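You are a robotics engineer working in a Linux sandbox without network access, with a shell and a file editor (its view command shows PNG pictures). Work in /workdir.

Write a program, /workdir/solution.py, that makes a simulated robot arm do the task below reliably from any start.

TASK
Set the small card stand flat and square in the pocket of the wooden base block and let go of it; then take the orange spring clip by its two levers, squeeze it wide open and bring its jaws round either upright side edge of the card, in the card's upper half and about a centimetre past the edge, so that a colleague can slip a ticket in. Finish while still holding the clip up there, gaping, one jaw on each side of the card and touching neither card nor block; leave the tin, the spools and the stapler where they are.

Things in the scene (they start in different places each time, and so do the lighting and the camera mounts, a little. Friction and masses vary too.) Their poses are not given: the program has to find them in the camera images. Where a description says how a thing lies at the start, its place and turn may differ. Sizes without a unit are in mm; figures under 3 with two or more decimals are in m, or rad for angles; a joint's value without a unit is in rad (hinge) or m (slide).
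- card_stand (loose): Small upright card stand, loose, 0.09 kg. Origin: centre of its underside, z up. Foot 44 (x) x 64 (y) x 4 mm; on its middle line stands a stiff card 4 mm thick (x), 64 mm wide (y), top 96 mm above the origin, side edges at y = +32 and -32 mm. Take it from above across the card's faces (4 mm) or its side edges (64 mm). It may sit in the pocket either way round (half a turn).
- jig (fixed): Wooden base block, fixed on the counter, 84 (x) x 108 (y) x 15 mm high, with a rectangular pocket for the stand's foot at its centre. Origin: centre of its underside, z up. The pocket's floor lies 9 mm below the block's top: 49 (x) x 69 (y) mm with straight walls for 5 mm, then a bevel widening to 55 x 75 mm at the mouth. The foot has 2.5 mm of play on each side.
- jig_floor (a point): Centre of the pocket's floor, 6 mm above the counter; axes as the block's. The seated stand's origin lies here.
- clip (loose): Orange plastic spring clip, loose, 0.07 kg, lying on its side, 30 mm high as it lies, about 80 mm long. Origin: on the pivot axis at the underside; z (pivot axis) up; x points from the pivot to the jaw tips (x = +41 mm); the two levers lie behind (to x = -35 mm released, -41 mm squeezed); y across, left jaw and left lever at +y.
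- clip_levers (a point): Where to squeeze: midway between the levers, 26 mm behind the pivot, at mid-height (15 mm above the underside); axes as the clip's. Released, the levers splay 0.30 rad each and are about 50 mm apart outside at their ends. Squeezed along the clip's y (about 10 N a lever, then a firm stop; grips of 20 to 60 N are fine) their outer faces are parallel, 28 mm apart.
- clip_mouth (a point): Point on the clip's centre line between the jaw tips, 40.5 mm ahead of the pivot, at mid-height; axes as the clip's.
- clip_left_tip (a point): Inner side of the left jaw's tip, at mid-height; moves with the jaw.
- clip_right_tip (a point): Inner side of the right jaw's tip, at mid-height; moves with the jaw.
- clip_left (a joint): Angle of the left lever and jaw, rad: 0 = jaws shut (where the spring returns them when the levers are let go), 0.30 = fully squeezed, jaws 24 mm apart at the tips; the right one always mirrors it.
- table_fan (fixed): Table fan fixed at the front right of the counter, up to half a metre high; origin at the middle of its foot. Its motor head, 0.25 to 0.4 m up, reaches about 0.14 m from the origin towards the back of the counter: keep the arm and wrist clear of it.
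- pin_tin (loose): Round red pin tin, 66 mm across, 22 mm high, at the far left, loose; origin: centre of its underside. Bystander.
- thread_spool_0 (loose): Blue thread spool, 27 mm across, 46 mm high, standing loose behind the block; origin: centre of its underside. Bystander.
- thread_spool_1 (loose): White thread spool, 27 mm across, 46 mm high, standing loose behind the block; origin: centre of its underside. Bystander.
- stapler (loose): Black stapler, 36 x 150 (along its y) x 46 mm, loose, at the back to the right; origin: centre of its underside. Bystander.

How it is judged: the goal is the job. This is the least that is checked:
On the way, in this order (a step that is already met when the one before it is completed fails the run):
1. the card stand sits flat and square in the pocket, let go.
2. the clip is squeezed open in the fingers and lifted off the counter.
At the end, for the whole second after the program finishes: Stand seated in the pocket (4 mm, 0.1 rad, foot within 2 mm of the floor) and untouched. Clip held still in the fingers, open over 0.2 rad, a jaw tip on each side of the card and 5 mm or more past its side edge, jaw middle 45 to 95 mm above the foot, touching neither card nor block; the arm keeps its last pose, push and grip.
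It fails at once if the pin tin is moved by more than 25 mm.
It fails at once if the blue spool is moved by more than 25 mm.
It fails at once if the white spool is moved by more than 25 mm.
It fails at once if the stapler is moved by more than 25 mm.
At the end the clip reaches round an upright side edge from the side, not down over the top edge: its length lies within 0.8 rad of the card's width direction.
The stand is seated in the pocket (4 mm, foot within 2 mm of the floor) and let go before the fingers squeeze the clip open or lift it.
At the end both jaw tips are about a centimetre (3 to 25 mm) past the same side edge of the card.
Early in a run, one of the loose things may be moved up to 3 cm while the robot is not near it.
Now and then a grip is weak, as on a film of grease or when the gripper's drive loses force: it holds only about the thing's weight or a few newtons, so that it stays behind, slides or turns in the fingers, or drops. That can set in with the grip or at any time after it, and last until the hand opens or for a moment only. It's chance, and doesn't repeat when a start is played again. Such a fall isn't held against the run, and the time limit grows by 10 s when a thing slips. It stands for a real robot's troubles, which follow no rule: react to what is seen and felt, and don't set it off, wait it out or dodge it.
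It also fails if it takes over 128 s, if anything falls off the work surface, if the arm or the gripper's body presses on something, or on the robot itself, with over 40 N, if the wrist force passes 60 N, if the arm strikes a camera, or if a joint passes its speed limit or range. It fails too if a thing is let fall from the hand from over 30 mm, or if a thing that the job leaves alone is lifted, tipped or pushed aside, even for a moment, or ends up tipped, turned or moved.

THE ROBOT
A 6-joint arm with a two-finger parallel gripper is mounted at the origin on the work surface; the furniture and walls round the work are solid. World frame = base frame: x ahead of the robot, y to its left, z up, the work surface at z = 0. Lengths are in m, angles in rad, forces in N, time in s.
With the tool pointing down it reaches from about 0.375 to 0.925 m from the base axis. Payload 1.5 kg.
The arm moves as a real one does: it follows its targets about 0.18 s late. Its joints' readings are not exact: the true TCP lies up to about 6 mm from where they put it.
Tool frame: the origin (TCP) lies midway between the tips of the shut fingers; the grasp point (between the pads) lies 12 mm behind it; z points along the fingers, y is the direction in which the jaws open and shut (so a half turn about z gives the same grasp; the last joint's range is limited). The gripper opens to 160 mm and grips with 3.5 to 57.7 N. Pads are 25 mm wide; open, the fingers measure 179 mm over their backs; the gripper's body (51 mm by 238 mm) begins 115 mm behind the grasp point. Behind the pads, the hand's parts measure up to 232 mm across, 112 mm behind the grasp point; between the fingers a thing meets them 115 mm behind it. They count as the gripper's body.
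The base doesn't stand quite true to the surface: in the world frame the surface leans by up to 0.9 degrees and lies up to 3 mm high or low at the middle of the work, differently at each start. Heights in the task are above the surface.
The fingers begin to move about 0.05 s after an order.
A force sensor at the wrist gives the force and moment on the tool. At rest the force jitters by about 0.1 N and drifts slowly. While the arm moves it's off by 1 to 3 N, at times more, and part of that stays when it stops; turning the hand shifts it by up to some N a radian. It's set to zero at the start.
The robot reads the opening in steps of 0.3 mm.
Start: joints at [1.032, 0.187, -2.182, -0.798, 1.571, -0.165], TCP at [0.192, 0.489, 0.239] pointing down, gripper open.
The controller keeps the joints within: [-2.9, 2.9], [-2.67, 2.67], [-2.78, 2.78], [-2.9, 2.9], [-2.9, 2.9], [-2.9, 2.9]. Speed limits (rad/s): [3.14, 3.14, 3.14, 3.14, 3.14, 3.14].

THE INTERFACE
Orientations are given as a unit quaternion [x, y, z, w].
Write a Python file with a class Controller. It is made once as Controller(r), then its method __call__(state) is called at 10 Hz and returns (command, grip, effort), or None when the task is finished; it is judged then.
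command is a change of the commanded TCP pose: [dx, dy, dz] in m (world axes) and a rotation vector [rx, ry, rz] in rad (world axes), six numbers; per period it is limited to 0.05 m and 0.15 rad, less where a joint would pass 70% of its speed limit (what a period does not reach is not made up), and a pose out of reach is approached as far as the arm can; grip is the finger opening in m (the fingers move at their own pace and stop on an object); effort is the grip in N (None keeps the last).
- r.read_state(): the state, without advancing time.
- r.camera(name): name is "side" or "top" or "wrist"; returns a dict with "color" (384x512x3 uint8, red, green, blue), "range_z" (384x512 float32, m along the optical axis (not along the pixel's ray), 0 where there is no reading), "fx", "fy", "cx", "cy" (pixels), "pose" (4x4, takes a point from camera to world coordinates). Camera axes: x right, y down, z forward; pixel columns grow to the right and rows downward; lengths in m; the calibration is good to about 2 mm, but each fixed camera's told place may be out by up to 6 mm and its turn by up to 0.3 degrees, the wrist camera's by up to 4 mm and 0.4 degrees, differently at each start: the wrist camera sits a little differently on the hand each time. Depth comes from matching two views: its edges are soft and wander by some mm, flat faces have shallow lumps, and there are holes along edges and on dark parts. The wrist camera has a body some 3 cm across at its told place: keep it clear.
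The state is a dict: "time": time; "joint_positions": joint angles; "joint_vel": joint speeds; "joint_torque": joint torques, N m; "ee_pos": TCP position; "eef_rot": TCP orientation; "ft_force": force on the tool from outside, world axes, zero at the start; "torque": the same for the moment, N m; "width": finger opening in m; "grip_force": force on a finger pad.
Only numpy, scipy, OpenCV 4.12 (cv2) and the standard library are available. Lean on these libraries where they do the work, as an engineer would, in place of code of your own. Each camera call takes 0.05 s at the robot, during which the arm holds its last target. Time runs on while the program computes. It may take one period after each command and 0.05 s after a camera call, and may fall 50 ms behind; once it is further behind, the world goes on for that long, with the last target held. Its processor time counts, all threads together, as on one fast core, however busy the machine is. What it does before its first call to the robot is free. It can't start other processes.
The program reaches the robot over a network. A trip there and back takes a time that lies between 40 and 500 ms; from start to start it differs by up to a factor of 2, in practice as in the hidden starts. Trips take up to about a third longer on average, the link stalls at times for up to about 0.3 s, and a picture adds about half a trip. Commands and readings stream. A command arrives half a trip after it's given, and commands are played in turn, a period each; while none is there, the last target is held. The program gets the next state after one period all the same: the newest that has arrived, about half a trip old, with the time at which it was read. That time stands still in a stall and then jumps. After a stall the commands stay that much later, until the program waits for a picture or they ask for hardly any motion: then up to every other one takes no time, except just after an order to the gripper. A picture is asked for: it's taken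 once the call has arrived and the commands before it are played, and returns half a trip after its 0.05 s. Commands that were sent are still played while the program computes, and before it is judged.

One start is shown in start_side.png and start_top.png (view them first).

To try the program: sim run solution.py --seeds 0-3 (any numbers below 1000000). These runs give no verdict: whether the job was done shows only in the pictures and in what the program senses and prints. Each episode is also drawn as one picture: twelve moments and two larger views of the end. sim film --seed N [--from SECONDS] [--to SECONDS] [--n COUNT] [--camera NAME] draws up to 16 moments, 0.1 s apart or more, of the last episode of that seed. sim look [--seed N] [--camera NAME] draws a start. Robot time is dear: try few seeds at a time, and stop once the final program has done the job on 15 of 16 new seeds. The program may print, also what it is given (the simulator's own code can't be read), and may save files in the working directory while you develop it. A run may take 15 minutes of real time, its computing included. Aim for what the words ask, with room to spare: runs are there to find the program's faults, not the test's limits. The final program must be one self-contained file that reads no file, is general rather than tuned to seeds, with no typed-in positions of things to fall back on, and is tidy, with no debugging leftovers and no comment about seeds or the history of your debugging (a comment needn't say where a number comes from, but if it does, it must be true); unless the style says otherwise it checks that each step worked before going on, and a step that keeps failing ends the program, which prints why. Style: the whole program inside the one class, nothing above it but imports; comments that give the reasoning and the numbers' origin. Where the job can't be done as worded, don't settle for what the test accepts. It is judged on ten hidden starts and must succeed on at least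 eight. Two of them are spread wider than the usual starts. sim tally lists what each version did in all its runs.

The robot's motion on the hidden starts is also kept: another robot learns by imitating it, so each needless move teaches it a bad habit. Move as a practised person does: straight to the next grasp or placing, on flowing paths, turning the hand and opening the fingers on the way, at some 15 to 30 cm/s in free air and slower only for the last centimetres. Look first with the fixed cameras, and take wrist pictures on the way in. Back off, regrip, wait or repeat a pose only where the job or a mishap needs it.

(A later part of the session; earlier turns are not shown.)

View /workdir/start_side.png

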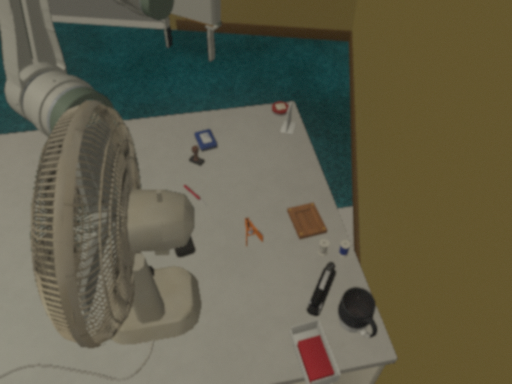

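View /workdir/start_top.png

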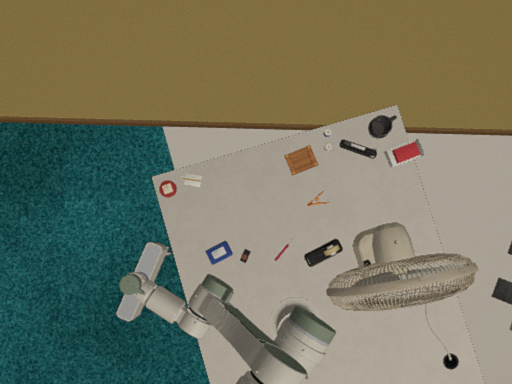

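```bash
cd /workdir && cat -n solution.py | sed -n 1,480p
```

```bash
cd /workdir && cat -n solution.py | sed -n 480,1000p
```

```text
     1	import itertools
     2	
     3	import cv2
     4	import numpy as np
     5	from numpy.lib.stride_tricks import sliding_window_view
     6	from numpy.linalg import inv, norm
     7	from scipy.spatial import cKDTree
     8	from scipy.spatial.transform import Rotation
     9	
    10	
    11	class Controller:
    12	    """Seats the card stand in the block, then holds the squeezed clip round the card's edge.
    13	
    14	    The fixed cameras tell roughly where things lie and what is in the way. Every
    15	    grasp and placing is then measured with the wrist camera, by fitting box models
    16	    to depth and colour edges. The held thing and its goal are measured in the same
    17	    picture, so the errors of the joints and of the camera's mount cancel.
    18	
    19	    With an upright tool the arm's wrist is at the height of the fan's head. Grasps
    20	    are therefore chosen among many leans of the tool, by checking a sphere model of
    21	    the arm against the obstacles seen.
    22	
    23	    The job is a generator that yields one command a period. Poses are 4x4 matrices.
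    24	    """
    25	
    26	    # Arm: shoulder height, upper arm, forearm, the wrist's sideways offset, wrist
    27	    # link, wrist centre to TCP; fitted to logged joint angles and TCP readings.
    28	    SHOULDER, UPPER, FORE, OFFSET, LINK, TOOL = .33956, .42047, .33394, .08633, .20647, .27517
    29	    # The given start pose. Commands add to it, not to the first reading, which sags.
    30	    START_TCP, START_YAW = (.192, .489, .239), 1.197
    31	    # The given joint limits less a margin; joint 5 also keeps off its singularity at 0.
    32	    JOINT_LOW = np.array([-2.8, -2.6, -2.73, -2.8, .4, -2.8])
    33	    JOINT_HIGH = np.array([2.8, 2.6, -.35, 2.8, 2.7, 2.8])
    34	    # The wrist camera's told place and pitch in the tool frame, read with the arm at rest.
    35	    CAMERA_AT, CAMERA_PITCH = (.0742, -.0041, -.2002), .2353
    36	
    37	    PERIOD = .1
    38	    FAST, NEAR, FINE = .27, .13, .04    # m/s: free air, beside things, last centimetres
    39	    # rad/s, below the 1.5 (tool) and 2.2 (joints) at which commands would be cut short.
    40	    TURN_RATE, JOINT_RATE = 1.35, 1.7
    41	    LIFT = .055                         # clears spools and stapler, and a thing that stays behind
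    42	    BUMP = 20.                          # N; far above the sensor's 3 N of error in motion
    43	    TRIES = 6
    44	    MATCH, GOOD_MATCH = .6, .75          # share of a model's outline found in the picture
    45	
    46	    POCKET_FLOOR = .006
    47	    # The card is gripped lightly, so that it slides in the pads long before the wrist
    48	    # force limit if it lands on the rim; the clip takes 20 to 60 N.
    49	    EFFORT = {'stand': 16., 'clip': 38.}
    50	    SQUEEZED = .028
    51	    # The jaws' middle goes to the middle of the card's upper half, the tips 11 mm past its edge.
    52	    JAW_HEIGHT, JAW_DEPTH = .072, .011
    53	    CELL, SPAN = .0025, 32              # the plan view's cell, and cells from a thing's middle to past its corners
    54	
    55	    class Failure(Exception):
    56	        """The job cannot go on."""
    57	
    58	    class Mishap(Exception):
    59	        """A step went wrong in a way that another try may mend."""
    60	
    61	    def __init__(self, r):
    62	        cv2.setNumThreads(1)
    63	        self.r = r
    64	        self.mount = (self.pose(self.CAMERA_AT, (0, -self.CAMERA_PITCH, 0))
    65	                      @ self.pose(turn=(0, 0, np.pi / 2)))
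    66	        self.models = {
    67	            'block': self.make_model([((0, 0, .0075), (.042, .054, .0075), 0)]),
    68	            'stand': self.make_model([((0, 0, .002), (.022, .032, .002), 0),
    69	                                      ((0, 0, .05), (.002, .032, .046), 0)]),
    70	            'clip': self.make_model(self.clip_boxes(0)),
    71	            'open clip': self.make_model(self.clip_boxes(.31))}
    72	        self.prints = {name: self.footprints(name) for name in ('block', 'stand', 'clip')}
    73	        self.target = (self.pose(self.START_TCP, (0, 0, self.START_YAW))
    74	                       @ self.pose(turn=(np.pi, 0, 0)))
    75	        self.opening, self.effort = .16, self.EFFORT['stand']
    76	        self.things = {}                # last known pose of block, stand and clip
    77	        self.grip = None                # how the thing in the fingers is held, if there is one
    78	        self.placed = False             # whether the stand has been seen to sit in the pocket
    79	        self.state = None
    80	        self.job = self.run()
    81	
    82	    def __call__(self, state):
    83	        self.state = state
    84	        try:
    85	            return next(self.job, None)
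    86	        except self.Failure as why:
    87	            print(f'Stopped: {why}')
    88	            return None
    89	
    90	    # ------------------------------------------------------------------ the job
    91	
    92	    def run(self):
    93	        self.survey()
    94	        tries, grip = {'stand': 0, 'clip': 0}, None
    95	        name = 'stand'
    96	        while tries[name] < self.TRIES:
    97	            try:
    98	                if self.grip:
    99	                    yield from self.recover(self.grip)
   100	                name = 'clip' if self.placed else 'stand'
   101	                grip = yield from self.pick(name, grip)
   102	                yield from self.carry(grip)
   103	                if name == 'stand' and self.toppled():
   104	                    yield from self.recover(grip)   # now upright, it is set down to be taken properly
   105	                    grip = None
   106	                elif name == 'stand':
   107	                    yield from self.seat_stand(grip)
   108	                else:
   109	                    yield from self.offer_clip(grip)
   110	                    print('Done: the stand is seated and the open clip is round the edge of the card.')
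   111	                    return
   112	            except self.Mishap as what:
   113	                print(f'{self.state["time"]:.1f} s: {what}')
   114	                tries[name] += 1
   115	        raise self.Failure(f'{self.TRIES} tries with the {name} went wrong')
   116	
   117	    def seat_stand(self, grip):
   118	        # One picture holds both the foot and the block under it.
   119	        picture = self.look()
   120	        self.measure_grip(grip, picture)
   121	        if not self.measure_block(picture):
   122	            raise self.Mishap('the block cannot be made out under the stand')
   123	        self.update_map(picture, grip)
   124	        seat = self.nearest_goal(grip)
   125	        over = self.shifted(seat, (0, 0, .016))     # the foot 7 mm above the rim
   126	        yield from self.follow(self.timed([(self.segment(self.target, over), .06),
   127	                                           (self.segment(over, seat), self.FINE)]))
   128	        yield from self.hold(2)                     # the arm is about two periods late
   129	        yield from self.release(grip)
   130	
   131	        picture = self.look()
   132	        self.measure_block(picture)
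   133	        if not self.locate('stand', picture, .05):
   134	            yield from self.search('stand')
   135	        self.placed = self.seated()
   136	        if not self.placed:
   137	            raise self.Mishap('the stand does not sit flat in the pocket')
   138	
   139	    def offer_clip(self, grip):
   140	        """Look from just short of the edge, slide in, and look again to check."""
   141	        for _ in range(5):
   142	            picture = self.look()
   143	            if self.state['width'] > self.SQUEEZED + .003 and self.round_card(picture['tool'] @ grip['held']):
   144	                # The grip has given and the jaws have shut on the card, which now bears the clip.
   145	                yield from self.release(grip)
   146	                yield from self.close(grip)
   147	                picture = self.look()
   148	            moved = self.measure_grip(grip, picture)
   149	            self.measure_stand(picture)
   150	            self.placed = self.seated(slack=2)      # from here only part of it is in view
   151	            if not self.placed:
   152	                raise self.Mishap('the stand has come out of the pocket')
   153	            if self.round_card(picture['tool'] @ grip['held']):
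   154	                if moved < .003:                    # else it may still be creeping in the fingers
   155	                    return
   156	                continue
   157	            goal = self.nearest_goal(grip)
   158	            clip = goal @ grip['held']
   159	            short = (self.target @ grip['held'])[:3, 3] - clip[:3, 3]
   160	            lined_up = self.shifted(goal, .6 * (short @ clip[:3, 0]) * clip[:3, 0])
   161	            yield from self.follow(self.timed([(self.segment(self.target, lined_up), .06),
   162	                                               (self.segment(lined_up, goal), .05)]), grip)
   163	            yield from self.hold(2)
   164	        raise self.Mishap('the jaws would not stay lined up with the card')
   165	
   166	    def seated(self, slack=1):
   167	        """Whether the stand is in the pocket. With one edge of its foot caught on the bevel,
   168	        5 mm up, it would stand 2.5 mm high and lean by at least 5 / 64 rad."""
   169	        seat = inv(self.things['block']) @ self.things['stand']
   170	        return (np.abs(seat[:2, 3]).max() < .004 * slack and abs(seat[1, 0]) < .1 * slack
   171	                and abs(seat[2, 3] - self.POCKET_FLOOR) < .0023 * slack and seat[2, 2] > np.cos(.05))
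   172	
   173	    def toppled(self):
   174	        return self.things['stand'][2, 2] < .7
   175	
   176	    def round_card(self, clip):
   177	        """Whether the open clip at this pose is well inside what the task allows."""
   178	        clip = inv(self.things['stand']) @ clip
   179	        tips = self.apply(clip, np.array([[.039, .012, .015], [.039, -.012, .015]]))
   180	        depth = .032 + np.sign(clip[1, 0]) * tips[:, 1]
   181	        return (np.all((depth > .007) & (depth < .016)) and tips[0, 0] * tips[1, 0] < 0
   182	                and abs(tips[:, 0].mean()) < .003 and abs(tips[:, 2].mean() - self.JAW_HEIGHT) < .012
   183	                and abs(clip[1, 0]) > np.cos(.25) and abs(clip[2, 2]) > np.cos(.2))
   184	
   185	    # ------------------------------------------------------------------ handling
   186	
   187	    def pick(self, name, last):
   188	        """Hover, look, go down and close. Returns the grip; last is the one used before."""
   189	        grasp = self.things[name] @ last['tool'] if last and last['name'] == name else None
   190	        if (grasp is not None and norm(grasp[:3, 3] - self.target[:3, 3]) < .012
   191	                and self.angle(grasp, self.target) < .15):
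   192	            # After a failed grip the thing is still between the fingers: just take it again.
   193	            grip = dict(last, held=last['meant'], way=self.timed([(self.segment(self.target, grasp), self.FINE)]))
   194	        else:
   195	            grip = self.choose_grip(name)
   196	            yield from self.follow(grip['way'], opening=grip['opening'])
   197	            picture = self.look()
   198	            if not self.locate(name, picture, .07):
   199	                yield from self.search(name)
   200	                raise self.Mishap(f'the {name} was not where it had been seen')
   201	            self.update_map(picture)
   202	            grip = self.choose_grip(name, hovering=True)
   203	        yield from self.follow(grip['way'], opening=grip['opening'])
   204	        yield from self.hold(1)
   205	        yield from self.close(grip)
   206	        return grip
   207	
   208	    def close(self, grip):
   209	        self.grip, self.opening, self.effort = grip, 0., self.EFFORT[grip['name']]
   210	        for _ in range(15):                         # the slowest link plus the fingers' travel
   211	            yield from self.hold(1)
   212	            if self.holds(grip):
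   213	                return
   214	        raise self.Mishap(f'the fingers closed to {self.state["width"] * 1e3:.0f} mm on the {grip["name"]}')
   215	
   216	    def holds(self, grip):
   217	        """Whether the fingers press, about as hard as ordered, on something of the right width."""
   218	        return (abs(self.state['width'] - grip['width']) < .003
   219	                and self.state['grip_force'] > .55 * self.effort)
   220	
   221	    def carry(self, grip):
   222	        """Lift the thing and bring it to where it is measured against its goal."""
   223	        yield from self.follow(self.carrying(self.target, grip, self.obstacles(grip['name']))[0], grip)
   224	
   225	    def carrying(self, grasp, grip, obstacles):
   226	        """The way from a grasp to the measuring station, and its extra cost: straight up,
   227	        across at the lifted height, and for the stand down again only over the block."""
   228	        up, station = self.shifted(grasp, (0, 0, self.LIFT)), grip['station']
   229	        over = self.shifted(station, (0, 0, .015 if grip['name'] == 'stand' else 0))
   230	        return self.route(up, over, obstacles, grip['width'], grip, lead=[(self.segment(grasp, up), self.NEAR)],
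   231	                          tail=[(self.segment(over, station), self.NEAR)])
   232	
   233	    def release(self, grip):
   234	        self.things[grip['name']] = self.target @ grip['held']
   235	        self.grip, self.opening = None, grip['opening']
   236	        yield from self.hold(3)
   237	
   238	    def recover(self, grip):
   239	        """After a failed grip: set down whatever is still in the fingers, open, and find the thing."""
   240	        name, slipped = grip['name'], self.reading() @ grip['held']
   241	        self.look()                                 # returns once the commands sent have been played
   242	        if self.state['width'] > max(.002, grip['width'] - .008):
   243	            yield from self.set_down(grip)
   244	            yield from self.release(grip)
   245	        else:
   246	            yield from self.release(grip)
   247	            self.things[name] = self.on_table(slipped, self.plane)
   248	        yield from self.search(name)
   249	        if name == 'stand':             # it may have dropped right into the pocket
   250	            self.placed = self.seated()
   251	
   252	    def set_down(self, grip):
   253	        """Lower the thing onto the nearest bit of counter with room to grasp it again."""
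   254	        thing, start, lead = self.target @ grip['held'], self.target, []
   255	        height = self.height(thing[:3, 3], self.plane)
   256	        if height < .01:
   257	            return
   258	        obstacles = self.obstacles(grip['name'])
< truncated lines 259-263 >
...able(self.shifted(thing, (*shift, 0)), self.plane) for shift in shifts])
   264	        # Keep off the counter's edge, unless it has only just been lifted from there.
   265	        at_edge = np.array([cv2.pointPolygonTest(self.outline, tuple(spot[:2, 3]), True) < .06
   266	                            and norm(spot[:2, 3] - self.things[grip['name']][:2, 3]) > .015 for spot in spots])
   267	        spots = spots @ inv(grip['held'])
   268	        cost = (3 * self.duration(start, spots) + self.risk(spots, obstacles, grip['opening'], grip)
   269	                + self.BLOCKED * at_edge)
   270	        if cost.min() > self.BLOCKED:
   271	            raise self.Failure(f'there is no room to set the {grip["name"]} down')
   272	        spot, above = self.shifted(spots[cost.argmin()], (0, 0, .002)), start
   273	        if lead or norm(spot[:2, 3] - start[:2, 3]) > .01:
   274	            above = self.shifted(spot, (0, 0, min(height, .035)))
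   275	            yield from self.follow(self.route(start, above, obstacles, self.state['width'], grip, lead)[0])
   276	        # It may hang lower than it did; in a light grip it gives way when it meets the counter.
   277	        self.effort = self.EFFORT[grip['name']] / 3
   278	        yield from self.follow(self.timed([(self.segment(above, spot), .08)]))
   279	        yield from self.hold(2)
   280	
   281	    def search(self, name):
   282	        """Look for a thing round where it was last: from here, then from higher up."""
   283	        for height in (None, .15, .21):
   284	            if height:
   285	                yield from self.overlook(self.things[name][:3, 3], height)
   286	            picture = self.look()
   287	            if norm(self.things[name][:2, 3] - self.things['block'][:2, 3]) < .12:
   288	                self.measure_block(picture)
   289	            if self.locate(name, picture, .25):
   290	                self.update_map(picture)
   291	                return
   292	        raise self.Failure(f'the {name} is not to be found')
   293	
   294	    def overlook(self, place, height):
   295	        """Go to a pose from which the wrist camera has a free view of a place."""
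   296	        # The camera is on the tool's +x side, so the place lies ahead of the fingers.
   297	        leans = [(0, 0, 0), (-.35, 0, 0), (0, .35, 0), (-.5, .5, 0)]
   298	        views = np.array([self.pose((*place[:2], 0), lean) @ self.pose((0, 0, height), (0, 0, yaw))
   299	                          @ self.pose((-.04, 0, 0), (np.pi, 0, 0))
   300	                          for lean in leans for yaw in np.linspace(-np.pi, np.pi, 12, endpoint=False)])
   301	        obstacles = self.obstacles()
   302	        start, lead = self.withdrawal(obstacles)
   303	        cost = self.duration(start, views) + self.risk(views, obstacles, .1)
   304	        for i in np.argsort(cost)[:5]:
   305	            way, extra = self.route(start, views[i], obstacles, .1, lead=lead)
   306	            if cost[i] + extra < self.BLOCKED:
   307	                yield from self.follow(way, opening=.1)
   308	                return
   309	
   310	    def measure_grip(self, grip, picture):
   311	        """Fit the held thing in the picture, note how it sits and return how far it has moved."""
   312	        model, mask = self.models[grip['model']], picture['valid'] & (picture['height'] > .018)
   313	        mask &= picture['warm' if grip['name'] == 'clip' else 'grey']
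   314	        # First as it was meant to sit, then as if it had turned between the pads.
   315	        starts = [(picture['tool'] @ grip['held'], [.01] * 3 + [.02] * 3)]
   316	        starts += [(picture['tool'] @ self.pose(turn=turn) @ grip['held'], [.01] * 3 + [.15] * 3)
   317	                   for turn in (np.zeros(3), *.2 * np.eye(3), *-.2 * np.eye(3))]
   318	        pose, quality = self.best_fit(model, starts, picture, mask)
   319	        held = inv(picture['tool']) @ pose
   320	        corners = model['sparse']
   321	        moved = norm(self.apply(held, corners) - self.apply(grip['held'], corners), axis=1).mean()
   322	        if quality < self.MATCH or moved > .015 or not self.holds(grip):
   323	            raise self.Mishap(f'the {grip["name"]} has shifted in the fingers')
   324	        grip['held'] = held
   325	        return moved
   326	
   327	    def measure_block(self, picture):
   328	        """Refine the block's pose. Returns whether enough of it was seen."""
   329	        model, guess = self.models['block'], self.on_table(self.things['block'], picture['plane'])
   330	        mask = picture['valid'] & picture['warm'] & (np.abs(picture['height'] - .015) < .004)
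   331	        # From a poor guess the fit can settle on a neighbouring edge; then start from beside it.
   332	        starts = [(guess @ self.pose(shift), (.02, .02, .0005, .003, .003, .1))
   333	                  for shift in ((0, 0, 0), (.009, 0, 0), (-.009, 0, 0), (0, .009, 0), (0, -.009, 0))]
   334	        pose, quality = self.best_fit(model, starts, picture, mask, wide=True)
   335	        if quality > self.MATCH:
   336	            self.things['block'] = pose
   337	        return quality > self.MATCH
   338	
   339	    def measure_stand(self, picture):
   340	        """Measure the seated stand anew, for the hand has turned since it let go."""
   341	        seat = inv(self.things['block']) @ self.things['stand']
   342	        self.measure_block(picture)
   343	        guess = self.things['block'] @ seat
   344	        mask = picture['valid'] & ~picture['warm'] & (picture['height'] > .018)
   345	        pose, quality = self.fit(self.models['stand'], guess, picture, mask,
   346	                                 (.003, .003, .0005, .01, .01, .03))
   347	        self.things['stand'] = pose if quality > self.MATCH else guess
   348	        if 0 < quality < .4:            # in view, but not where it should be
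   349	            self.locate('stand', picture, .1)
   350	
   351	    # ------------------------------------------------------------------ choosing grasps
   352	
   353	    def grips(self, name):
   354	        """Candidate grips: the tool leans about its closing direction, either way round."""
   355	        grips = []
   356	
   357	        def add(point, facing, pitch, roll, width, opening, cost, depth=.012):
   358	            tool = (self.pose(point, (0, 0, facing)) @ self.pose(turn=(0, pitch, 0))
   359	                    @ self.pose(turn=(np.pi, 0, 0)) @ self.pose((0, 0, depth)))
   360	            side = self.pose(point) @ self.pose(turn=(roll, 0, 0)) @ inv(self.pose(point))
   361	            # The levers' ends stay put on the pads, so squeezing moves the clip forward.
   362	            held = inv(side @ tool) @ self.pose((.005 if name == 'clip' else 0, 0, 0))
   363	            grips.append({'name': name, 'model': 'stand' if name == 'stand' else 'open clip',
   364	                          'tool': side @ tool, 'meant': held, 'held': held, 'width': width,
   365	                          'opening': opening, 'cost': cost + 1.2 * pitch ** 2 + 20 * abs(roll)})
   366	
   367	        pitches = np.radians(np.arange(-60, 61, 10))
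   368	        if name == 'stand' and self.toppled():
   369	            # Toppled, it is taken where it is highest off the counter and turned upright in the air.
   370	            for pitch, flip in itertools.product(np.radians(np.arange(-80, 81, 10)), (0, np.pi)):
   371	                add((0, 0, .028), flip, pitch, 0, .064, .09, 0, depth=.006)
   372	                for aside in (-.016, .016):
   373	                    add((0, aside, .06), flip + np.pi / 2, pitch, 0, .004, .046, 0)
   374	        elif name == 'stand':
   375	            # Flat pads on the faces square the card up; the edges are the second choice.
   376	            for pitch, flip in itertools.product(pitches, (0, np.pi)):
   377	                add((0, 0, .085), flip + np.pi / 2, pitch, 0, .004, .046, 0)
   378	                add((0, 0, .083), flip, pitch, 0, .064, .09, 1.2)
   379	        else:
   380	            # The fingers' lowest corner stays 7 mm above the counter. A sideways lean is
   381	            # a last resort: the clip then sits askew between the pads. So is a shallower
   382	            # grip, for a clip that has come to lie tilted.
   383	            for pitch, flip, roll in itertools.product(pitches, (0, np.pi), (0, -.2, .2)):
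   384	                height = .007 + .0125 * abs(np.sin(pitch)) + .012 * np.cos(pitch) + .02 * abs(roll)
   385	                add((-.023, 0, height), flip, pitch, roll, self.SQUEEZED, .07 if roll else .066, 0)
   386	                if self.things[name][2, 2] < .99:
   387	                    add((-.023, 0, height + .007), flip, pitch, roll, self.SQUEEZED, .064, 1)
   388	        return grips
   389	
   390	    def goals(self, name):
   391	        """The poses the thing may end in, and the stations where it is measured before that."""
   392	        if name == 'stand' and self.toppled():
   393	            middle = self.on_table(self.things[name] @ self.pose((0, 0, .04)), self.plane)
   394	            goals = np.array([middle @ self.pose(turn=(0, 0, a)) for a in np.arange(8) * np.pi / 4])
   395	            return goals, goals @ self.pose((0, 0, .025))
   396	        halves = np.array([self.pose(turn=(0, 0, a)) for a in (0, np.pi)])
   397	        if name == 'stand':
   398	            goals = self.things['block'] @ self.pose((0, 0, self.POCKET_FLOOR)) @ halves
   399	            return goals, goals @ self.pose((0, 0, .034))
   400	        # The open jaws' tips lie 39 mm ahead of the pivot; the card's edge is 32 mm out.
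   401	        pivot = (0, -.032 + self.JAW_DEPTH - .039, self.JAW_HEIGHT - .015)
   402	        goals = self.things['stand'] @ halves @ self.pose(pivot, (0, 0, np.pi / 2))
   403	        return goals, goals @ self.pose((-self.JAW_DEPTH - .024, 0, 0))
   404	
   405	    def nearest_goal(self, grip):
   406	        tools = self.goals(grip['name'])[0] @ inv(grip['held'])
   407	        return tools[np.argmin(self.angle(tools, self.target))]
   408	
   409	    def choose_grip(self, name, hovering=False):
   410	        """The cheapest grip and goal, in seconds of motion plus penalties, with the way there."""
   411	        grips, thing = self.grips(name), self.things[name]
   412	        grasps = thing @ np.array([g['tool'] for g in grips])
   413	        axes, up = grasps[:, :3, 2], np.array([0, 0, 1.])
   414	        hovers = self.shifted(grasps, .018 * up - .057 * axes)
   415	        # Entering, the fingertips are just above the thing.
   416	        entries = self.shifted(grasps, .015 * up - .018 * axes)
   417	        lifts = self.shifted(grasps, self.LIFT * up)
   418	        openings = np.array([g['opening'] for g in grips])
   419	        others, everything = self.obstacles(name), self.obstacles()
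   420	
   421	        cost = np.array([g['cost'] for g in grips]) + self.duration(self.target, hovers)
   422	        cost += np.max([self.risk(poses, others, openings) for poses in (hovers, grasps, lifts)], 0)
   423	        # From under a leaning tool the camera sees things at a grazing angle.
   424	        cost += 2 * np.maximum(0, .8 + (grasps @ self.mount)[:, 2, 2])
   425	        if name == 'clip':
   426	            # Better if the camera is on the jaws' side, or at least has their tips in the picture.
   427	            tips = (inv(self.mount) @ np.array([g['held'] for g in grips]) @ (.05, 0, .015, 1))
   428	            cost += .7 * (tips[:, 1] > 0) + 1.5 * (tips[:, 1] > .35 * tips[:, 2])
   429	        goals, stations = (p[:, None] @ inv([g['held'] for g in grips]) for p in self.goals(name))
   430	        cost = cost + [self.duration(lifts, s) + np.maximum(self.risk(s, others, openings / 2),
   431	                                                            self.risk(g, others, openings))
   432	                       for g, s in zip(goals, stations)]
   433	        if name == 'clip':
   434	            # Reaching the card's far edge means going round the card.
   435	            cost += 1.2 * np.sum((lifts - goals)[..., :3, 3] * self.goals(name)[0][:, None, :3, 0], 2).clip(0, .05) / .05
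   436	
   437	        # Only the most promising ones get their whole paths checked.
   438	        start, lead = self.withdrawal(everything) if not hovering else (self.target, [])
   439	        best, best_cost = None, self.BLOCKED
   440	        for index in np.argsort(cost, axis=None)[:8]:
   441	            k, i = np.unravel_index(index, cost.shape)
   442	            if cost[k, i] >= best_cost - .8:
   443	                break
   444	            grip = dict(grips[i], station=stations[k, i])
   445	            if hovering:
   446	                grip['way'], extra = self.route(start, entries[i], others, openings[i], speed=self.NEAR,
   447	                                                tail=[(self.segment(entries[i], grasps[i]), .08)])
   448	            else:
   449	                grip['way'], extra = self.route(start, hovers[i], everything, openings[i], lead=lead)
   450	            extra += self.carrying(grasps[i], grip, others)[1]
   451	            if cost[k, i] + extra < best_cost:
   452	                best, best_cost = grip, cost[k, i] + extra
   453	        if best is None:
   454	            raise self.Failure(f'no grasp of the {name} keeps clear of the things round it')
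   455	        return best
   456	
   457	    def withdrawal(self, obstacles):
   458	        """Where travel starts, and the leg that first draws the fingers up from beside a thing."""
   459	        tcp, points = self.target[:3, 3], obstacles.data
   460	        beside = (norm(points[:, :2] - tcp[:2], axis=1) < .04) & (points[:, 2] < .13)
   461	        rise = points[beside, 2].max(initial=0) + .028 - tcp[2]
   462	        if rise < .01:
   463	            return self.target, []
   464	        clear = self.shifted(self.target, (0, 0, rise))
   465	        return clear, [(self.segment(self.target, clear), self.NEAR)]
   466	
   467	    # ------------------------------------------------------------------ paths
   468	
   469	    BLOCKED = 100.                      # the cost of a pose that cannot be taken
   470	
   471	    def route(self, start, end, obstacles, opening, grip=None, lead=(), tail=(), speed=FAST):
   472	        """A clear path between two poses, and its extra cost: straight if it can be, else bowed."""
   473	        across = np.cross(end[:3, 3] - start[:3, 3], (0, 0, 1))
   474	        across /= norm(across) + 1e-6
   475	        up = np.array([0, 0, 1.])
   476	        out = np.r_[end[:2, 3] / norm(end[:2, 3]), 0]
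   477	        bows = (0 * up, .03 * up, .05 * across, -.05 * across, .07 * up, .05 * (up + out),
   478	                .1 * across, -.1 * across, .12 * up, .1 * (up + out))
   479	        options = [(bow, not grip, 1) for bow in bows]
   480	        # An empty hand may also turn sooner or later on the way, to slip the wrist past the fan.
```

```text
   480	        # An empty hand may also turn sooner or later on the way, to slip the wrist past the fan.
   481	        for bow in () if grip else bows[:1] + bows[4:6]:
   482	            options += [(bow, False, 1), (bow, True, .6), (bow, True, 1.7)]
   483	        best, best_cost = None, np.inf
   484	        for bow, about_tool, pace in sorted(options, key=lambda option: norm(option[0])):
   485	            detour = 6 * norm(bow)
   486	            if detour > best_cost - .2:
   487	                break
   488	            way = self.timed([*lead, (self.segment(start, end, bow, about_tool, pace), speed), *tail],
   489	                             soft=speed == self.FAST)
   490	            risks = self.risk(way, obstacles, opening, grip)
   491	            # The ends are given; what counts is how much worse the way between them is.
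   492	            cost = detour + risks.max() - max(risks[0], risks[-1]) + .3 * risks.mean()
   493	            if cost < best_cost:
   494	                best, best_cost = way, cost
   495	        return best, best_cost
   496	
   497	    def segment(self, start, end, bow=(0, 0, 0), about_tool=True, pace=1):
   498	        """Poses from start to end. The turn is a twist plus the least swing: about the vertical
   499	        it keeps a held thing level, about the tool it changes the lean by the shortest way."""
   500	        count = 6 + int(norm(end[:3, 3] - start[:3, 3]) / .025 + self.angle(start, end) / .25)
   501	        s = np.linspace(0, 1, count)
   502	        first, last = Rotation.from_matrix([start[:3, :3], end[:3, :3]])
   503	        axis = start[:3, 2] if about_tool else np.array([0, 0, -1.])
   504	        whole = (last * first.inv()).as_quat()
   505	        twist = 2 * np.arctan2(whole[:3] @ axis, whole[3])
   506	        # Of the two ways round, take the one that the last joint can follow.
   507	        joints = self.kinematics(np.array([start, end]))[0]
   508	        needed = np.diff(joints[:, 5] - joints[:, 0])[0]
   509	        twist += 2 * np.pi * np.round((needed - twist) / (2 * np.pi))
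   510	        twists = Rotation.from_rotvec(np.outer(s ** pace, twist * axis))
   511	        if about_tool:
   512	            swing = (last * (twists[-1] * first).inv()).as_rotvec()
   513	            turns = Rotation.from_rotvec(np.outer(s ** pace, swing)) * twists * first
   514	        else:
   515	            swing = (twists[-1].inv() * last * first.inv()).as_rotvec()
   516	            turns = twists * Rotation.from_rotvec(np.outer(s ** pace, swing)) * first
   517	        poses = np.tile(np.eye(4), (count, 1, 1))
   518	        poses[:, :3, :3] = turns.as_matrix()
   519	        poses[:, :3, 3] = (start[:3, 3] + np.outer(s, end[:3, 3] - start[:3, 3])
   520	                           + np.outer(1 - np.abs(2 * s - 1) ** 3, bow))
   521	        return poses
   522	
   523	    def timed(self, legs, soft=False):
   524	        """One pose a period along (poses, speed) legs, with corners and ends rounded."""
   525	        poses = np.concatenate([legs[0][0][:1]] + [p[1:] for p, _ in legs])
   526	        speeds = np.concatenate([[v] * (len(p) - 1) for p, v in legs])
   527	        steps = np.max([norm(np.diff(poses[:, :3, 3], axis=0), axis=1) / speeds,
   528	                        self.angle(poses[1:], poses[:-1]) / self.TURN_RATE,
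   529	                        np.abs(np.diff(self.kinematics(poses)[0], axis=0)).max(1) / self.JOINT_RATE], 0)
   530	        times = np.r_[0, np.cumsum(steps + 1e-6)]
   531	        quats = Rotation.from_matrix(poses[:, :3, :3]).as_quat()
   532	        quats[1:] *= np.cumprod(np.sign(np.sum(quats[1:] * quats[:-1], 1)))[:, None]
   533	        window = np.array([1, 2, 3, 2, 1]) / 9 if soft else np.array([1, 2, 1]) / 4
   534	        count, pad = int(np.ceil(times[-1] / self.PERIOD)), len(window) - 1
   535	        ticks = np.arange(1 - pad, count + pad + 1) * times[-1] / count
   536	        rows = np.array([np.convolve(np.interp(ticks, times, column), window, 'valid')
   537	                         for column in np.c_[poses[:, :3, 3], quats].T]).T
   538	        way = np.tile(np.eye(4), (len(rows), 1, 1))
   539	        way[:, :3, 3], way[:, :3, :3] = rows[:, :3], Rotation.from_quat(rows[:, 3:]).as_matrix()
   540	        return way
   541	
   542	    def follow(self, way, grip=None, opening=None):
   543	        """Play a timed path, watching the wrist force and the thing in the fingers."""
   544	        for i, pose in enumerate(way):
   545	            # The fingers change their opening only once they are away from where they began.
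   546	            if opening is not None and (norm(self.state['ee_pos'] - way[0, :3, 3]) > .03
   547	                                        or opening > self.opening or i >= len(way) - 8):
   548	                self.opening = opening
   549	            if norm(self.state['ft_force']) > self.BUMP:
   550	                # Back along the way it came, to a little before where the force was felt.
   551	                felt = norm(way[:i + 1, :3, 3] - self.state['ee_pos'], axis=1).argmin()
   552	                for back in way[max(0, felt - 3):i][::-1]:
   553	                    yield self.command(back)
   554	                self.look()
   555	                if norm(self.state['ft_force']) > self.BUMP:
   556	                    raise self.Failure('the hand is stuck against something')
   557	                raise self.Mishap('the hand ran into something')
   558	            if grip and not self.holds(grip):
   559	                raise self.Mishap(f'the grip on the {grip["name"]} has given')
   560	            yield self.command(pose)
   561	
   562	    def hold(self, periods):
   563	        for _ in range(periods):
   564	            yield self.command(self.target)
   565	
   566	    def command(self, pose):
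   567	        turn = Rotation.from_matrix(pose[:3, :3] @ self.target[:3, :3].T).as_rotvec()
   568	        step = np.r_[pose[:3, 3] - self.target[:3, 3], turn]
   569	        self.target = pose
   570	        return step, self.opening, self.effort
   571	
   572	    def reading(self):
   573	        return self.pose(self.state['ee_pos'], Rotation.from_quat(self.state['eef_rot']).as_rotvec())
   574	
   575	    # ------------------------------------------------------------------ the arm's model
   576	
   577	    def kinematics(self, poses):
   578	        """Joint angles for tool poses, elbow up as at the start, and the arm's skeleton."""
   579	        x, z = poses[:, :3, 0], poses[:, :3, 2]
   580	        centre = poses[:, :3, 3] - self.TOOL * z
   581	        q1 = (np.arctan2(centre[:, 1], centre[:, 0])
   582	              - np.arcsin(np.minimum(1, self.OFFSET / norm(centre[:, :2], axis=1))))
   583	        out, left = np.c_[np.cos(q1), np.sin(q1), 0 * q1], np.c_[-np.sin(q1), np.cos(q1), 0 * q1]
   584	        link = np.cross(z, left)
   585	        link /= norm(link, axis=1, keepdims=True)
   586	        wrist = centre - self.LINK * link - self.OFFSET * left
   587	        ahead, above = np.sum(wrist * out, 1), wrist[:, 2] - self.SHOULDER
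   588	        q3 = -np.arccos(np.clip((ahead ** 2 + above ** 2 - self.UPPER ** 2 - self.FORE ** 2)
   589	                                / (2 * self.UPPER * self.FORE), -1, 1))
   590	        q2 = (np.arctan2(ahead, above)
   591	              + np.arctan2(self.FORE * np.sin(q3), self.UPPER + self.FORE * np.cos(q3)))
   592	        q4 = np.arctan2(np.sum(link * out, 1), link[:, 2]) - q2 + q3
   593	        q5 = np.arccos(-np.sum(z * left, 1))
   594	        q6 = np.arctan2(np.sum(x * np.cross(z, link), 1), np.sum(x * link, 1))
   595	        elbow = self.UPPER * np.sin(q2)[:, None] * out
   596	        elbow[:, 2] = self.SHOULDER + self.UPPER * np.cos(q2)
   597	        return np.c_[q1, q2, q3, q4, q5, q6], (elbow, wrist, centre, left)
   598	
   599	    def arm_spheres(self, poses, skeleton):
   600	        """Spheres round forearm, wrist, gripper body and camera. The links' sizes were
   601	        measured in the fixed cameras' depth pictures."""
   602	        elbow, wrist, centre, left = skeleton
   603	        bend = wrist + self.OFFSET * left
   604	        spheres = [(elbow + s * (wrist - elbow) + .025 * left, .056 - .01 * s) for s in np.linspace(0, .9, 8)]
   605	        spheres += [(wrist + d * left, .052) for d in (-.018, .03)]
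   606	        spheres += [(bend + s * (centre - bend), .042) for s in np.linspace(0, 1, 6)]
   607	        hand = [((0, y, z), .036) for y in np.linspace(-.1, .1, 6) for z in (-.148, -.19)]
   608	        hand += [((0, 0, -.235), .04), (self.CAMERA_AT, .024)]
   609	        spheres += [(poses[:, :3] @ (*at, 1), radius) for at, radius in hand]
   610	        return np.stack([at for at, _ in spheres], 1), np.array([radius for _, radius in spheres])
   611	
   612	    def risk(self, poses, obstacles, opening, grip=None):
   613	        """A penalty for each pose that grows as clearances shrink below what is wanted:
   614	        35 mm for the arm (the fixed cameras may be 16 mm out), 15 mm for fingers and load."""
   615	        joints, skeleton = self.kinematics(poses)
   616	        centres, radii = self.arm_spheres(poses, skeleton)
   617	        gaps = np.minimum(obstacles.query(centres, distance_upper_bound=.095)[0],
   618	                          self.height(centres, self.plane) + .01) - radii
   619	        shortfall = (1 - gaps / .035).max(1)
   620	
   621	        rods = np.array([(x, side, z) for x in (-.007, .007) for side in (-1, 1)
   622	                         for z in (-.006, -.02, -.035, -.055, -.08)])
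   623	        local = np.tile(rods, (len(poses), 1, 1))
   624	        local[..., 1] *= np.reshape(opening / 2 + .005, (-1, 1))
   625	        if grip:
   626	            load = self.apply(grip['held'], self.models[grip['model']]['sparse'])
   627	            local = np.concatenate([local, np.tile(load, (len(poses), 1, 1))], 1)
   628	        centres = local @ poses[:, :3, :3].transpose(0, 2, 1) + poses[:, None, :3, 3]
   629	        gaps = obstacles.query(centres, distance_upper_bound=.021)[0] - .006
   630	        shortfall = np.maximum(shortfall, (1 - gaps / .015).max(1)).clip(0)
   631	        grounded = self.height(centres[:, :len(rods)], self.plane).min(1) < .009
   632	
   633	        # The wrist must also stay off the arm's own base column.
   634	        barred = (np.any((joints < self.JOINT_LOW) | (joints > self.JOINT_HIGH), 1)
   635	                  | (norm(skeleton[1][:, :2], axis=1) < .16) | (shortfall > 1) | grounded)
   636	        return 3 * shortfall ** 2 + 15 * shortfall ** 4 + self.BLOCKED * barred
   637	
   638	    def duration(self, starts, ends):
   639	        """About how long a move takes, with a little extra for every joint that turns."""
   640	        starts = starts.reshape(-1, 4, 4)
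   641	        turns = np.abs(self.kinematics(ends)[0] - self.kinematics(starts)[0])
   642	        return .1 * turns.sum(1) + np.maximum(
   643	            turns.max(1) / self.TURN_RATE, norm(ends[:, :3, 3] - starts[:, :3, 3], axis=1) / self.FAST)
   644	
   645	    def obstacles(self, but=None):
   646	        """A search tree over all that must not be touched."""
   647	        points = [self.apply(pose, self.models[name]['surface'][::4])
   648	                  for name, pose in self.things.items() if name != but]
   649	        return cKDTree(np.concatenate([self.tall, self.low, *points]), balanced_tree=False)
   650	
   651	    # ------------------------------------------------------------------ fixed cameras
   652	
   653	    def survey(self):
   654	        """Find block, stand and clip from above, and map what is in the way."""
   655	        top, side = self.take('top'), self.take('side')
   656	        self.plane = (top['plane'] + side['plane']) / 2
   657	
   658	        # A plan view of the counter within the arm's reach.
   659	        x, y = np.mgrid[.2:.85:self.CELL, -.55:.65:self.CELL]
   660	        grid = np.dstack([x, y, 0 * x])
   661	        grid[..., 2] = .01 - self.height(grid, self.plane)
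   662	        pixels = self.project(top, grid)[0].astype(np.float32)
   663	        colour = np.log(cv2.remap(top['color'], pixels, None, cv2.INTER_LINEAR) + np.float32(1))
   664	        height = cv2.remap(np.where(top['range_z'] > 0, top['height'], -1).astype(np.float32),
   665	                           pixels, None, cv2.INTER_NEAREST)
   666	        height = cv2.medianBlur(height, 5)
   667	        flat = cv2.morphologyEx(np.uint8(np.abs(height) < .035), cv2.MORPH_OPEN, np.ones((9, 9)))
   668	        hull = cv2.convexHull(cv2.findNonZero(flat))[:, 0]
   669	        self.outline = np.float32(grid[hull[:, 1], hull[:, 0], :2])
   670	        counter = cv2.fillConvexPoly(np.zeros_like(flat), hull, 1)
   671	        counter &= 1 - cv2.dilate(np.uint8(height > .14), np.ones((13, 13)))
   672	
   673	        # Colours are taken relative to the counter's own, which takes out the lighting.
   674	        tint = colour - np.median(colour[flat > 0], 0)
   675	        for limit in (.15, .04):
   676	            bare = np.float32(flat & (np.abs(tint).max(2) < limit))
   677	            weight = cv2.blur(bare, (61, 61))[..., None] + 1e-6
   678	            tint = tint - cv2.blur(tint * bare[..., None], (61, 61)) / weight
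   679	        tint *= cv2.dilate(counter, np.ones((5, 5)))[..., None]
   680	        marked = np.float32(np.abs(tint).max(2) > .05)
   681	        warm = np.clip((tint[..., 0] - tint[..., 2]) / .6, 0, 1) * (tint[..., 1] > tint[..., 2] + .08)
   682	        pale = np.clip(tint[..., 2] / .05, 0, 1) * (tint[..., 0] < tint[..., 2] + .04)
   683	
   684	        # Each thing is matched by its footprint, with bare counter round it.
   685	        for name, feature, margin in (('block', warm, warm), ('clip', warm, warm), ('stand', pale, marked)):
   686	            cell, yaw, footprint = self.match(name, np.float32(feature), np.float32(margin))
   687	            self.things[name] = self.on_table(self.pose(grid[cell], (0, 0, yaw)), self.plane)
   688	            warm[footprint], marked[footprint] = 0, 0
   689	
   690	        # Depth from these cameras is too lumpy for low things: every other mark on the
   691	        # counter is taken to be as high as the spools and the stapler.
   692	        marks = cv2.morphologyEx(np.uint8(marked) & cv2.erode(counter, np.ones((3, 3))),
   693	                                 cv2.MORPH_OPEN, np.ones((2, 2)))
   694	        marks = cv2.morphologyEx(marks, cv2.MORPH_CLOSE, np.ones((7, 7)))
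   695	        self.low = self.columns(grid[marks > 0] + (0, 0, .036), .006, .046)
   696	        self.tall = self.tall_things(top, side)
   697	
   698	    def footprints(self, name):
   699	        """For every turn of a thing: its cells in the plan view, a ring round them, and both."""
   700	        cells = np.dstack(np.mgrid[-self.SPAN:self.SPAN + 1, -self.SPAN:self.SPAN + 1]) * self.CELL
   701	        plan = cKDTree(self.thinned(self.models[name]['surface'] * (1, 1, 0), .0005)[:, :2])
< truncated lines 223-309 >
...8	
   789	        # Colours are taken relative to the counter's own, which takes out the lighting.
   790	        colour = picture['log'] = np.log(cv2.GaussianBlur(np.float32(picture['color']), (0, 0), .8) + 8)
   791	        bare = (seen & (np.abs(picture['height']) < .003))[::4, ::4]
   792	        red, green, blue = cv2.split(colour - np.float32(np.median(colour[::4, ::4][bare], 0)))
   793	        picture['warm'] = (red > blue + .35) & (green > blue + .1) & (red > green + .1)
   794	        picture['grey'] = np.abs(red - blue) < .25
   795	
   796	        # The fingers' size, with room for the mount's 4 mm of error; the clip's levers lie
   797	        # within that room and are told by their colour.
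   798	        x, y, z = cv2.split(cv2.transform(picture['local'], self.mount[:3]))
   799	        aside = np.abs(y) - self.state['width'] / 2
   800	        hand = seen & ((z < -.105) | ((np.abs(x) < .018) & (z < .005) & (aside > -.004) & (aside < .016)))
   801	        hand = cv2.morphologyEx(np.uint8(hand), cv2.MORPH_OPEN, np.ones((2, 2)))
   802	        hand |= cv2.dilate(hand, np.ones((9, 9))) & ~seen
   803	        clip = cv2.dilate(np.uint8(picture['warm'] & seen & (z < .03)), np.ones((5, 5)))
   804	        picture['hand'] = cv2.dilate(hand, np.ones((7, 7))) > clip
   805	        picture['valid'] = seen & ~picture['hand']
   806	        return picture
   807	
   808	    def locate(self, name, picture, radius):
   809	        """Find a loose thing within a radius of where it was. Returns whether it was found."""
   810	        model, height = self.models[name], picture['height']
   811	        mask = picture['valid'] & (height > .008) & (height < .125) & picture['grey' if name == 'stand' else 'warm']
   812	        if name == 'clip':
   813	            points = picture['points'][mask]
   814	            mask[mask] = (self.gap('block', points) > .005) & (self.gap('stand', points) > .005)
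   815	        points = picture['points'][mask & picture['smooth']]
   816	        points = points[norm(points[:, :2] - self.things[name][:2, 3], axis=1) < radius + .05]
   817	        if not len(points):
   818	            return False
   819	        # Points belong together if they touch, or all but touch, seen from above.
   820	        cells = tuple(np.int32((points[:, :2] - points[:, :2].min(0)) / .003).T)
   821	        plan = np.zeros(np.max(cells, 1) + 1, np.uint8)
   822	        plan[cells] = 1
   823	        labels = cv2.connectedComponents(cv2.dilate(plan, np.ones((4, 4))))[1][cells]
   824	        clusters = [points[labels == i] for i in np.flatnonzero(np.bincount(labels) > 60)]
   825	
   826	        def distance(cluster):
   827	            return norm(np.median(cluster[:, :2], 0) - self.things[name][:2, 3])
   828	
   829	        clusters = [self.thinned(c, .003) for c in sorted(clusters, key=distance)[:3] if distance(c) < radius]
   830	        for tumbled, cluster in itertools.product((False, True), clusters):
   831	            cluster = cluster[::len(cluster) // 120 + 1]
   832	            sigma = (.02, .02, .02, .3, .3, .3) if tumbled else (.02, .02, .005, .06, .06, .3)
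   833	            starts = [(guess, sigma) for guess in self.guesses(name, cluster, picture['plane'], tumbled)]
   834	            pose, quality = self.best_fit(model, starts, picture, mask)
   835	            explained = np.mean(self.lookup(model, self.apply(inv(pose), cluster))[0] < .005)
   836	            if quality > self.MATCH and explained > .7:
   837	                if name == 'clip' and pose[2, 2] < 0:       # it is the same either side up
   838	                    pose = pose @ self.pose((0, 0, .03), (np.pi, 0, 0))
   839	                # What lies all but flat on the counter lies flat: the plane is the better measure.
   840	                flat = pose[2, 2] > np.cos(.1) and abs(self.height(pose[:3, 3], picture['plane'])) < .003
   841	                self.things[name] = self.on_table(pose, picture['plane']) if flat else pose
   842	                return True
   843	        return False
   844	
   845	    def guesses(self, name, cluster, plane, tumbled):
   846	        """The poses that best lay the model onto a cluster of points: every heading is tried
   847	        and pulled onto the points, flat on the counter or, if tumbled, lying anyhow."""
   848	        model = self.models[name]
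   849	        rests = [(0, 0, 0), (0, 1.8, 0), (np.pi / 2, 0, 0)] if tumbled else [(0, 0, 0)]
   850	        poses = np.array([self.pose(turn=(0, 0, yaw)) @ self.pose(turn=rest)
   851	                          for rest in rests for yaw in np.arange(0, 2 * np.pi, np.pi / 16)])
   852	        poses = self.on_table(self.pose(cluster.mean(0)), plane) @ poses
   853	        if tumbled:
   854	            poses[:, :3, 3] = cluster.mean(0) - poses[:, :3, :3] @ model['surface'].mean(0)
   855	        else:                           # it may be in the pocket or on the block
   856	            raised = np.percentile(self.height(cluster, plane), 95) - model['surface'][:, 2].max()
   857	            poses[:, 2, 3] += min(raised, .015) if raised > .004 else 0
   858	        for _ in range(20 if tumbled else 8):
   859	            local = (cluster - poses[:, None, :3, 3]) @ poses[:, :3, :3]
   860	            gaps, nearest = self.lookup(model, local)
   861	            if tumbled:                 # the rigid fit of Kabsch, for all poses at once
   862	                u, _, vt = np.linalg.svd((cluster - cluster.mean(0)).T @ nearest)
   863	                u[..., 2] *= np.linalg.det(u @ vt)[:, None]
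   864	                poses[:, :3, :3] = u @ vt
   865	            pull = cluster.mean(0) - (poses[:, :3] @ np.c_[nearest.mean(1), np.ones(len(poses))][..., None])[..., 0]
   866	            poses[:, :3, 3] += pull if tumbled else 1.5 * pull * (1, 1, 0)
   867	        ranked = poses[np.argsort(np.minimum(gaps, .008).mean(1))]
   868	        # Depth misses the ends of thin plates, so the best is also tried shifted along them.
   869	        along = np.array((0, .01, 0) if name == 'stand' else (.005, 0, 0))
   870	        others = ranked[self.angle(ranked, ranked[0]) > .4]
   871	        return [ranked[0], ranked[0] @ self.pose(along), ranked[0] @ self.pose(-along), *others[:3 if tumbled else 1]]
   872	
   873	    def best_fit(self, model, starts, picture, mask, wide=False):
   874	        """The best of the fits from several (guess, sigma), stopping at a good one."""
   875	        best, best_quality = None, -1
   876	        for guess, sigma in starts:
   877	            pose, quality = self.fit(model, guess, picture, mask, sigma, wide)
   878	            if quality > best_quality + .1:         # the earlier starts are the likelier
   879	                best, best_quality = pose, quality
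   880	            if best_quality > self.GOOD_MATCH:
   881	                break
   882	        return best, best_quality
   883	
   884	    def fit(self, model, guess, picture, mask, sigma, wide=False):
   885	        """Refine a pose, first on depth, then on the far sharper colour edges too.
   886	
   887	        sigma is how far the guess may be out, along and about the model's axes. Returns
   888	        the pose and the share of the model's visible outline that the picture bears out.
   889	        """
   890	        points = picture['points'][mask]
   891	        points = points[self.lookup(model, self.apply(inv(guess), points))[0] < .02]
   892	        points = points[::len(points) // 400 + 1]
   893	        sigma, pose, quality = np.array(sigma), guess, 0.
   894	        stages = [(.015, 0), (.008, 0), (.005, 0), (.003, 0), (.003, 5), (.002, 4), (.002, 3), (.002, 2)]
   895	        if wide:
   896	            stages[2:4] = [(.005, 16), (.005, 10), (.003, 7)]
   897	        for gate, reach in stages:
   898	            eye = self.apply(inv(pose), picture['pose'][:3, 3])
   899	            drift = inv(guess) @ pose
   900	            rows = [np.diag(1 / sigma)]
   901	            wanted = [-np.r_[drift[:3, 3], Rotation.from_matrix(drift[:3, :3]).as_rotvec()] / sigma]
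   902	            terms = [(*self.face_pulls(model, self.apply(inv(pose), points), eye), gate, .0015)]
   903	            if reach:
   904	                *pulls, quality = self.edge_pulls(model, pose, picture, eye, reach)
   905	                terms.append((*pulls, reach * .0004, .0004))
   906	            for at, normals, offsets, scale, noise in terms:
   907	                # Neighbouring errors go together, so a term counts as at most 30 samples.
   908	                weights = np.sqrt(30 / max(30, len(at)) / (1 + (offsets / scale) ** 2) ** 2) / noise
   909	                rows.append(np.c_[normals, np.cross(at, normals)] * weights[:, None])
   910	                wanted.append(offsets * weights)
   911	            step = np.linalg.lstsq(np.concatenate(rows), np.concatenate(wanted), rcond=None)[0]
   912	            pose = pose @ self.pose(step[:3], step[3:])
   913	        return pose, quality
   914	
   915	    @staticmethod
   916	    def face_pulls(model, points, eye):
   917	        """For each point: the nearest spot on a face turned to the camera, direction and distance."""
   918	        centres, axes, halves = model['faces']
   919	        shown = np.sum((eye - centres) * axes[:, 2], 1) > 0
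   920	        centres, axes, halves = centres[shown], axes[shown], halves[shown]
   921	        local = (points - centres[:, None]) @ axes.transpose(0, 2, 1)
   922	        spots = np.clip(local, -halves[:, None], halves[:, None]) @ axes + centres[:, None]
   923	        gaps = norm(points - spots, axis=2)
   924	        nearest = gaps.argmin(0), np.arange(len(points))
   925	        return spots[nearest], (points - spots[nearest]) / (gaps[nearest][:, None] + 1e-9), gaps[nearest]
   926	
   927	    def edge_pulls(self, model, pose, picture, eye, reach):
   928	        """For spots on the model's visible edges: how far aside the picture's edge lies,
   929	        looking up to reach pixels away. Also the share of the outline that agrees."""
   930	        at, along, first, second = model['edges']
   931	        sight = eye - at
   932	        fronts = np.sum(sight * first, 1) > 0, np.sum(sight * second, 1) > 0
   933	        shown, outline = fronts[0] | fronts[1], fronts[0] ^ fronts[1]
   934	        for box, half in model['boxes']:
   935	            start, ray = self.apply(inv(box), at), sight @ box[:3, :3] + 1e-12
   936	            one, other = (.0003 - half - start) / ray, (half - .0003 - start) / ray
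   937	            shown &= np.maximum(np.minimum(one, other).max(1), 0) > np.maximum(one, other).min(1)
   938	        pixels, depth = self.project(picture, self.apply(pose, at))
   939	        shown &= np.all((pixels > 6) & (pixels < (505, 377)), 1)
   940	        u, v = np.int32(np.round(pixels[shown])).T
   941	        shown[shown] = ~picture['hand'][v, u] & (picture['nearest'][v, u] > depth[shown] - .014)
   942	        # An edge that points at the camera covers few pixels; its spots are thinned to match.
   943	        foreshortening = norm(np.cross(along, sight), axis=1) / norm(sight, axis=1)
   944	        shown &= np.arange(len(at)) * .618 % 1 < foreshortening
   945	        if np.sum(shown & outline) < 12:
   946	            return at[:0], at[:0], np.zeros(0), 0.
   947	        at, pixels = at[shown], pixels[shown]
   948	
   949	        # Search at right angles to edge and line of sight for the nearest strong contrast.
   950	        normals = np.cross(along[shown], sight[shown])
   951	        normals /= norm(normals, axis=1, keepdims=True)
   952	        aside = (self.project(picture, self.apply(pose, at + .001 * normals))[0] - pixels) / .001
   953	        scale = norm(aside, axis=1)
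   954	        offsets = np.arange(-reach - 1, reach + 1.1, .5)
   955	        line = pixels[:, None] + offsets[:, None] * (aside / scale[:, None])[:, None]
   956	        profile = cv2.remap(picture['log'], np.float32(line), None, cv2.INTER_LINEAR)
   957	        contrast = norm(profile[:, 2:] - profile[:, :-2], axis=2)
   958	        before, here, after = contrast[:, :-2], contrast[:, 1:-1], contrast[:, 2:]
   959	        offsets = offsets[2:-2]
   960	        peaks = np.sqrt(here) * ((here >= before) & (here > after) & (here > .02))
   961	        best = np.arange(len(at)), (peaks * np.exp(-(offsets / reach) ** 2)).argmax(1)
   962	        found = peaks[best] > 0
   963	        bend = np.minimum(before[best] - 2 * here[best] + after[best], -1e-9)
   964	        shift = offsets[best[1]] + .25 * (before[best] - after[best]) / bend
   965	        agrees = found & (np.abs(shift) < np.maximum(1.5, .001 * scale))
   966	        return at[found], normals[found], (shift / scale)[found], agrees[outline[shown]].mean()
   967	
   968	    def update_map(self, picture, grip=None):
   969	        """Replace the rough map of low things by what the wrist camera sees of them."""
   970	        pixels, depth = self.project(picture, self.low)
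   971	        inside = (depth > .05) & np.all((pixels > 0) & (pixels < (511, 383)), 1)
   972	        u, v = np.int32(pixels[inside]).T
   973	        behind = picture['nearest'][v, u]
   974	        inside[inside] = (behind > depth[inside] + .003) & (behind < 9)
   975	
   976	        known = np.uint8(picture['hand'])
   977	        shapes = [(name, pose) for name, pose in self.things.items() if not grip or name != grip['name']]
   978	        if grip:
   979	            shapes.append((grip['model'], picture['tool'] @ grip['held']))
   980	        for name, pose in shapes:
   981	            pixels, depth = self.project(picture, self.apply(pose, self.models[name]['sparse']))
   982	            if depth.min() > .05:
   983	                cv2.fillConvexPoly(known, cv2.convexHull(np.int32(pixels)), 1)
   984	        new = (picture['smooth'] & (picture['height'] > .018) & (picture['height'] < .11)
   985	               & (picture['range_z'] < .6) & (cv2.dilate(known, np.ones((17, 17))) == 0))
   986	        new = cv2.erode(np.uint8(new), np.ones((3, 3))) > 0
   987	        low = np.r_[self.low[~inside], self.columns(picture['points'][new], .006, .046)]
   988	        for name, pose in shapes:
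   989	            low = low[self.lookup(self.models[name], self.apply(inv(pose), low))[0] > .01]
   990	        self.low = low
   991	
   992	    # ------------------------------------------------------------------ models of the things
   993	
   994	    @staticmethod
   995	    def clip_boxes(angle):
   996	        """Lever, jaw arm, jaw and the two webs of both halves, fitted to wrist pictures.
   997	        Released, each runs between two points, with a thickness, bottom and top (mm)."""
   998	        plates = (((-34, 23.2), (1.8, 12), 3, 0, 30), ((1, 10.2), (26.4, 5.9), 3.5, 0, 30),
   999	                  ((25, 2.85), (40.3, 2.85), 5.4, 0, 30),
  1000	                  ((-4, 5), (4, 5), 10, 1.5, 3), ((-4, 5), (4, 5), 10, 27, 28.5))
```

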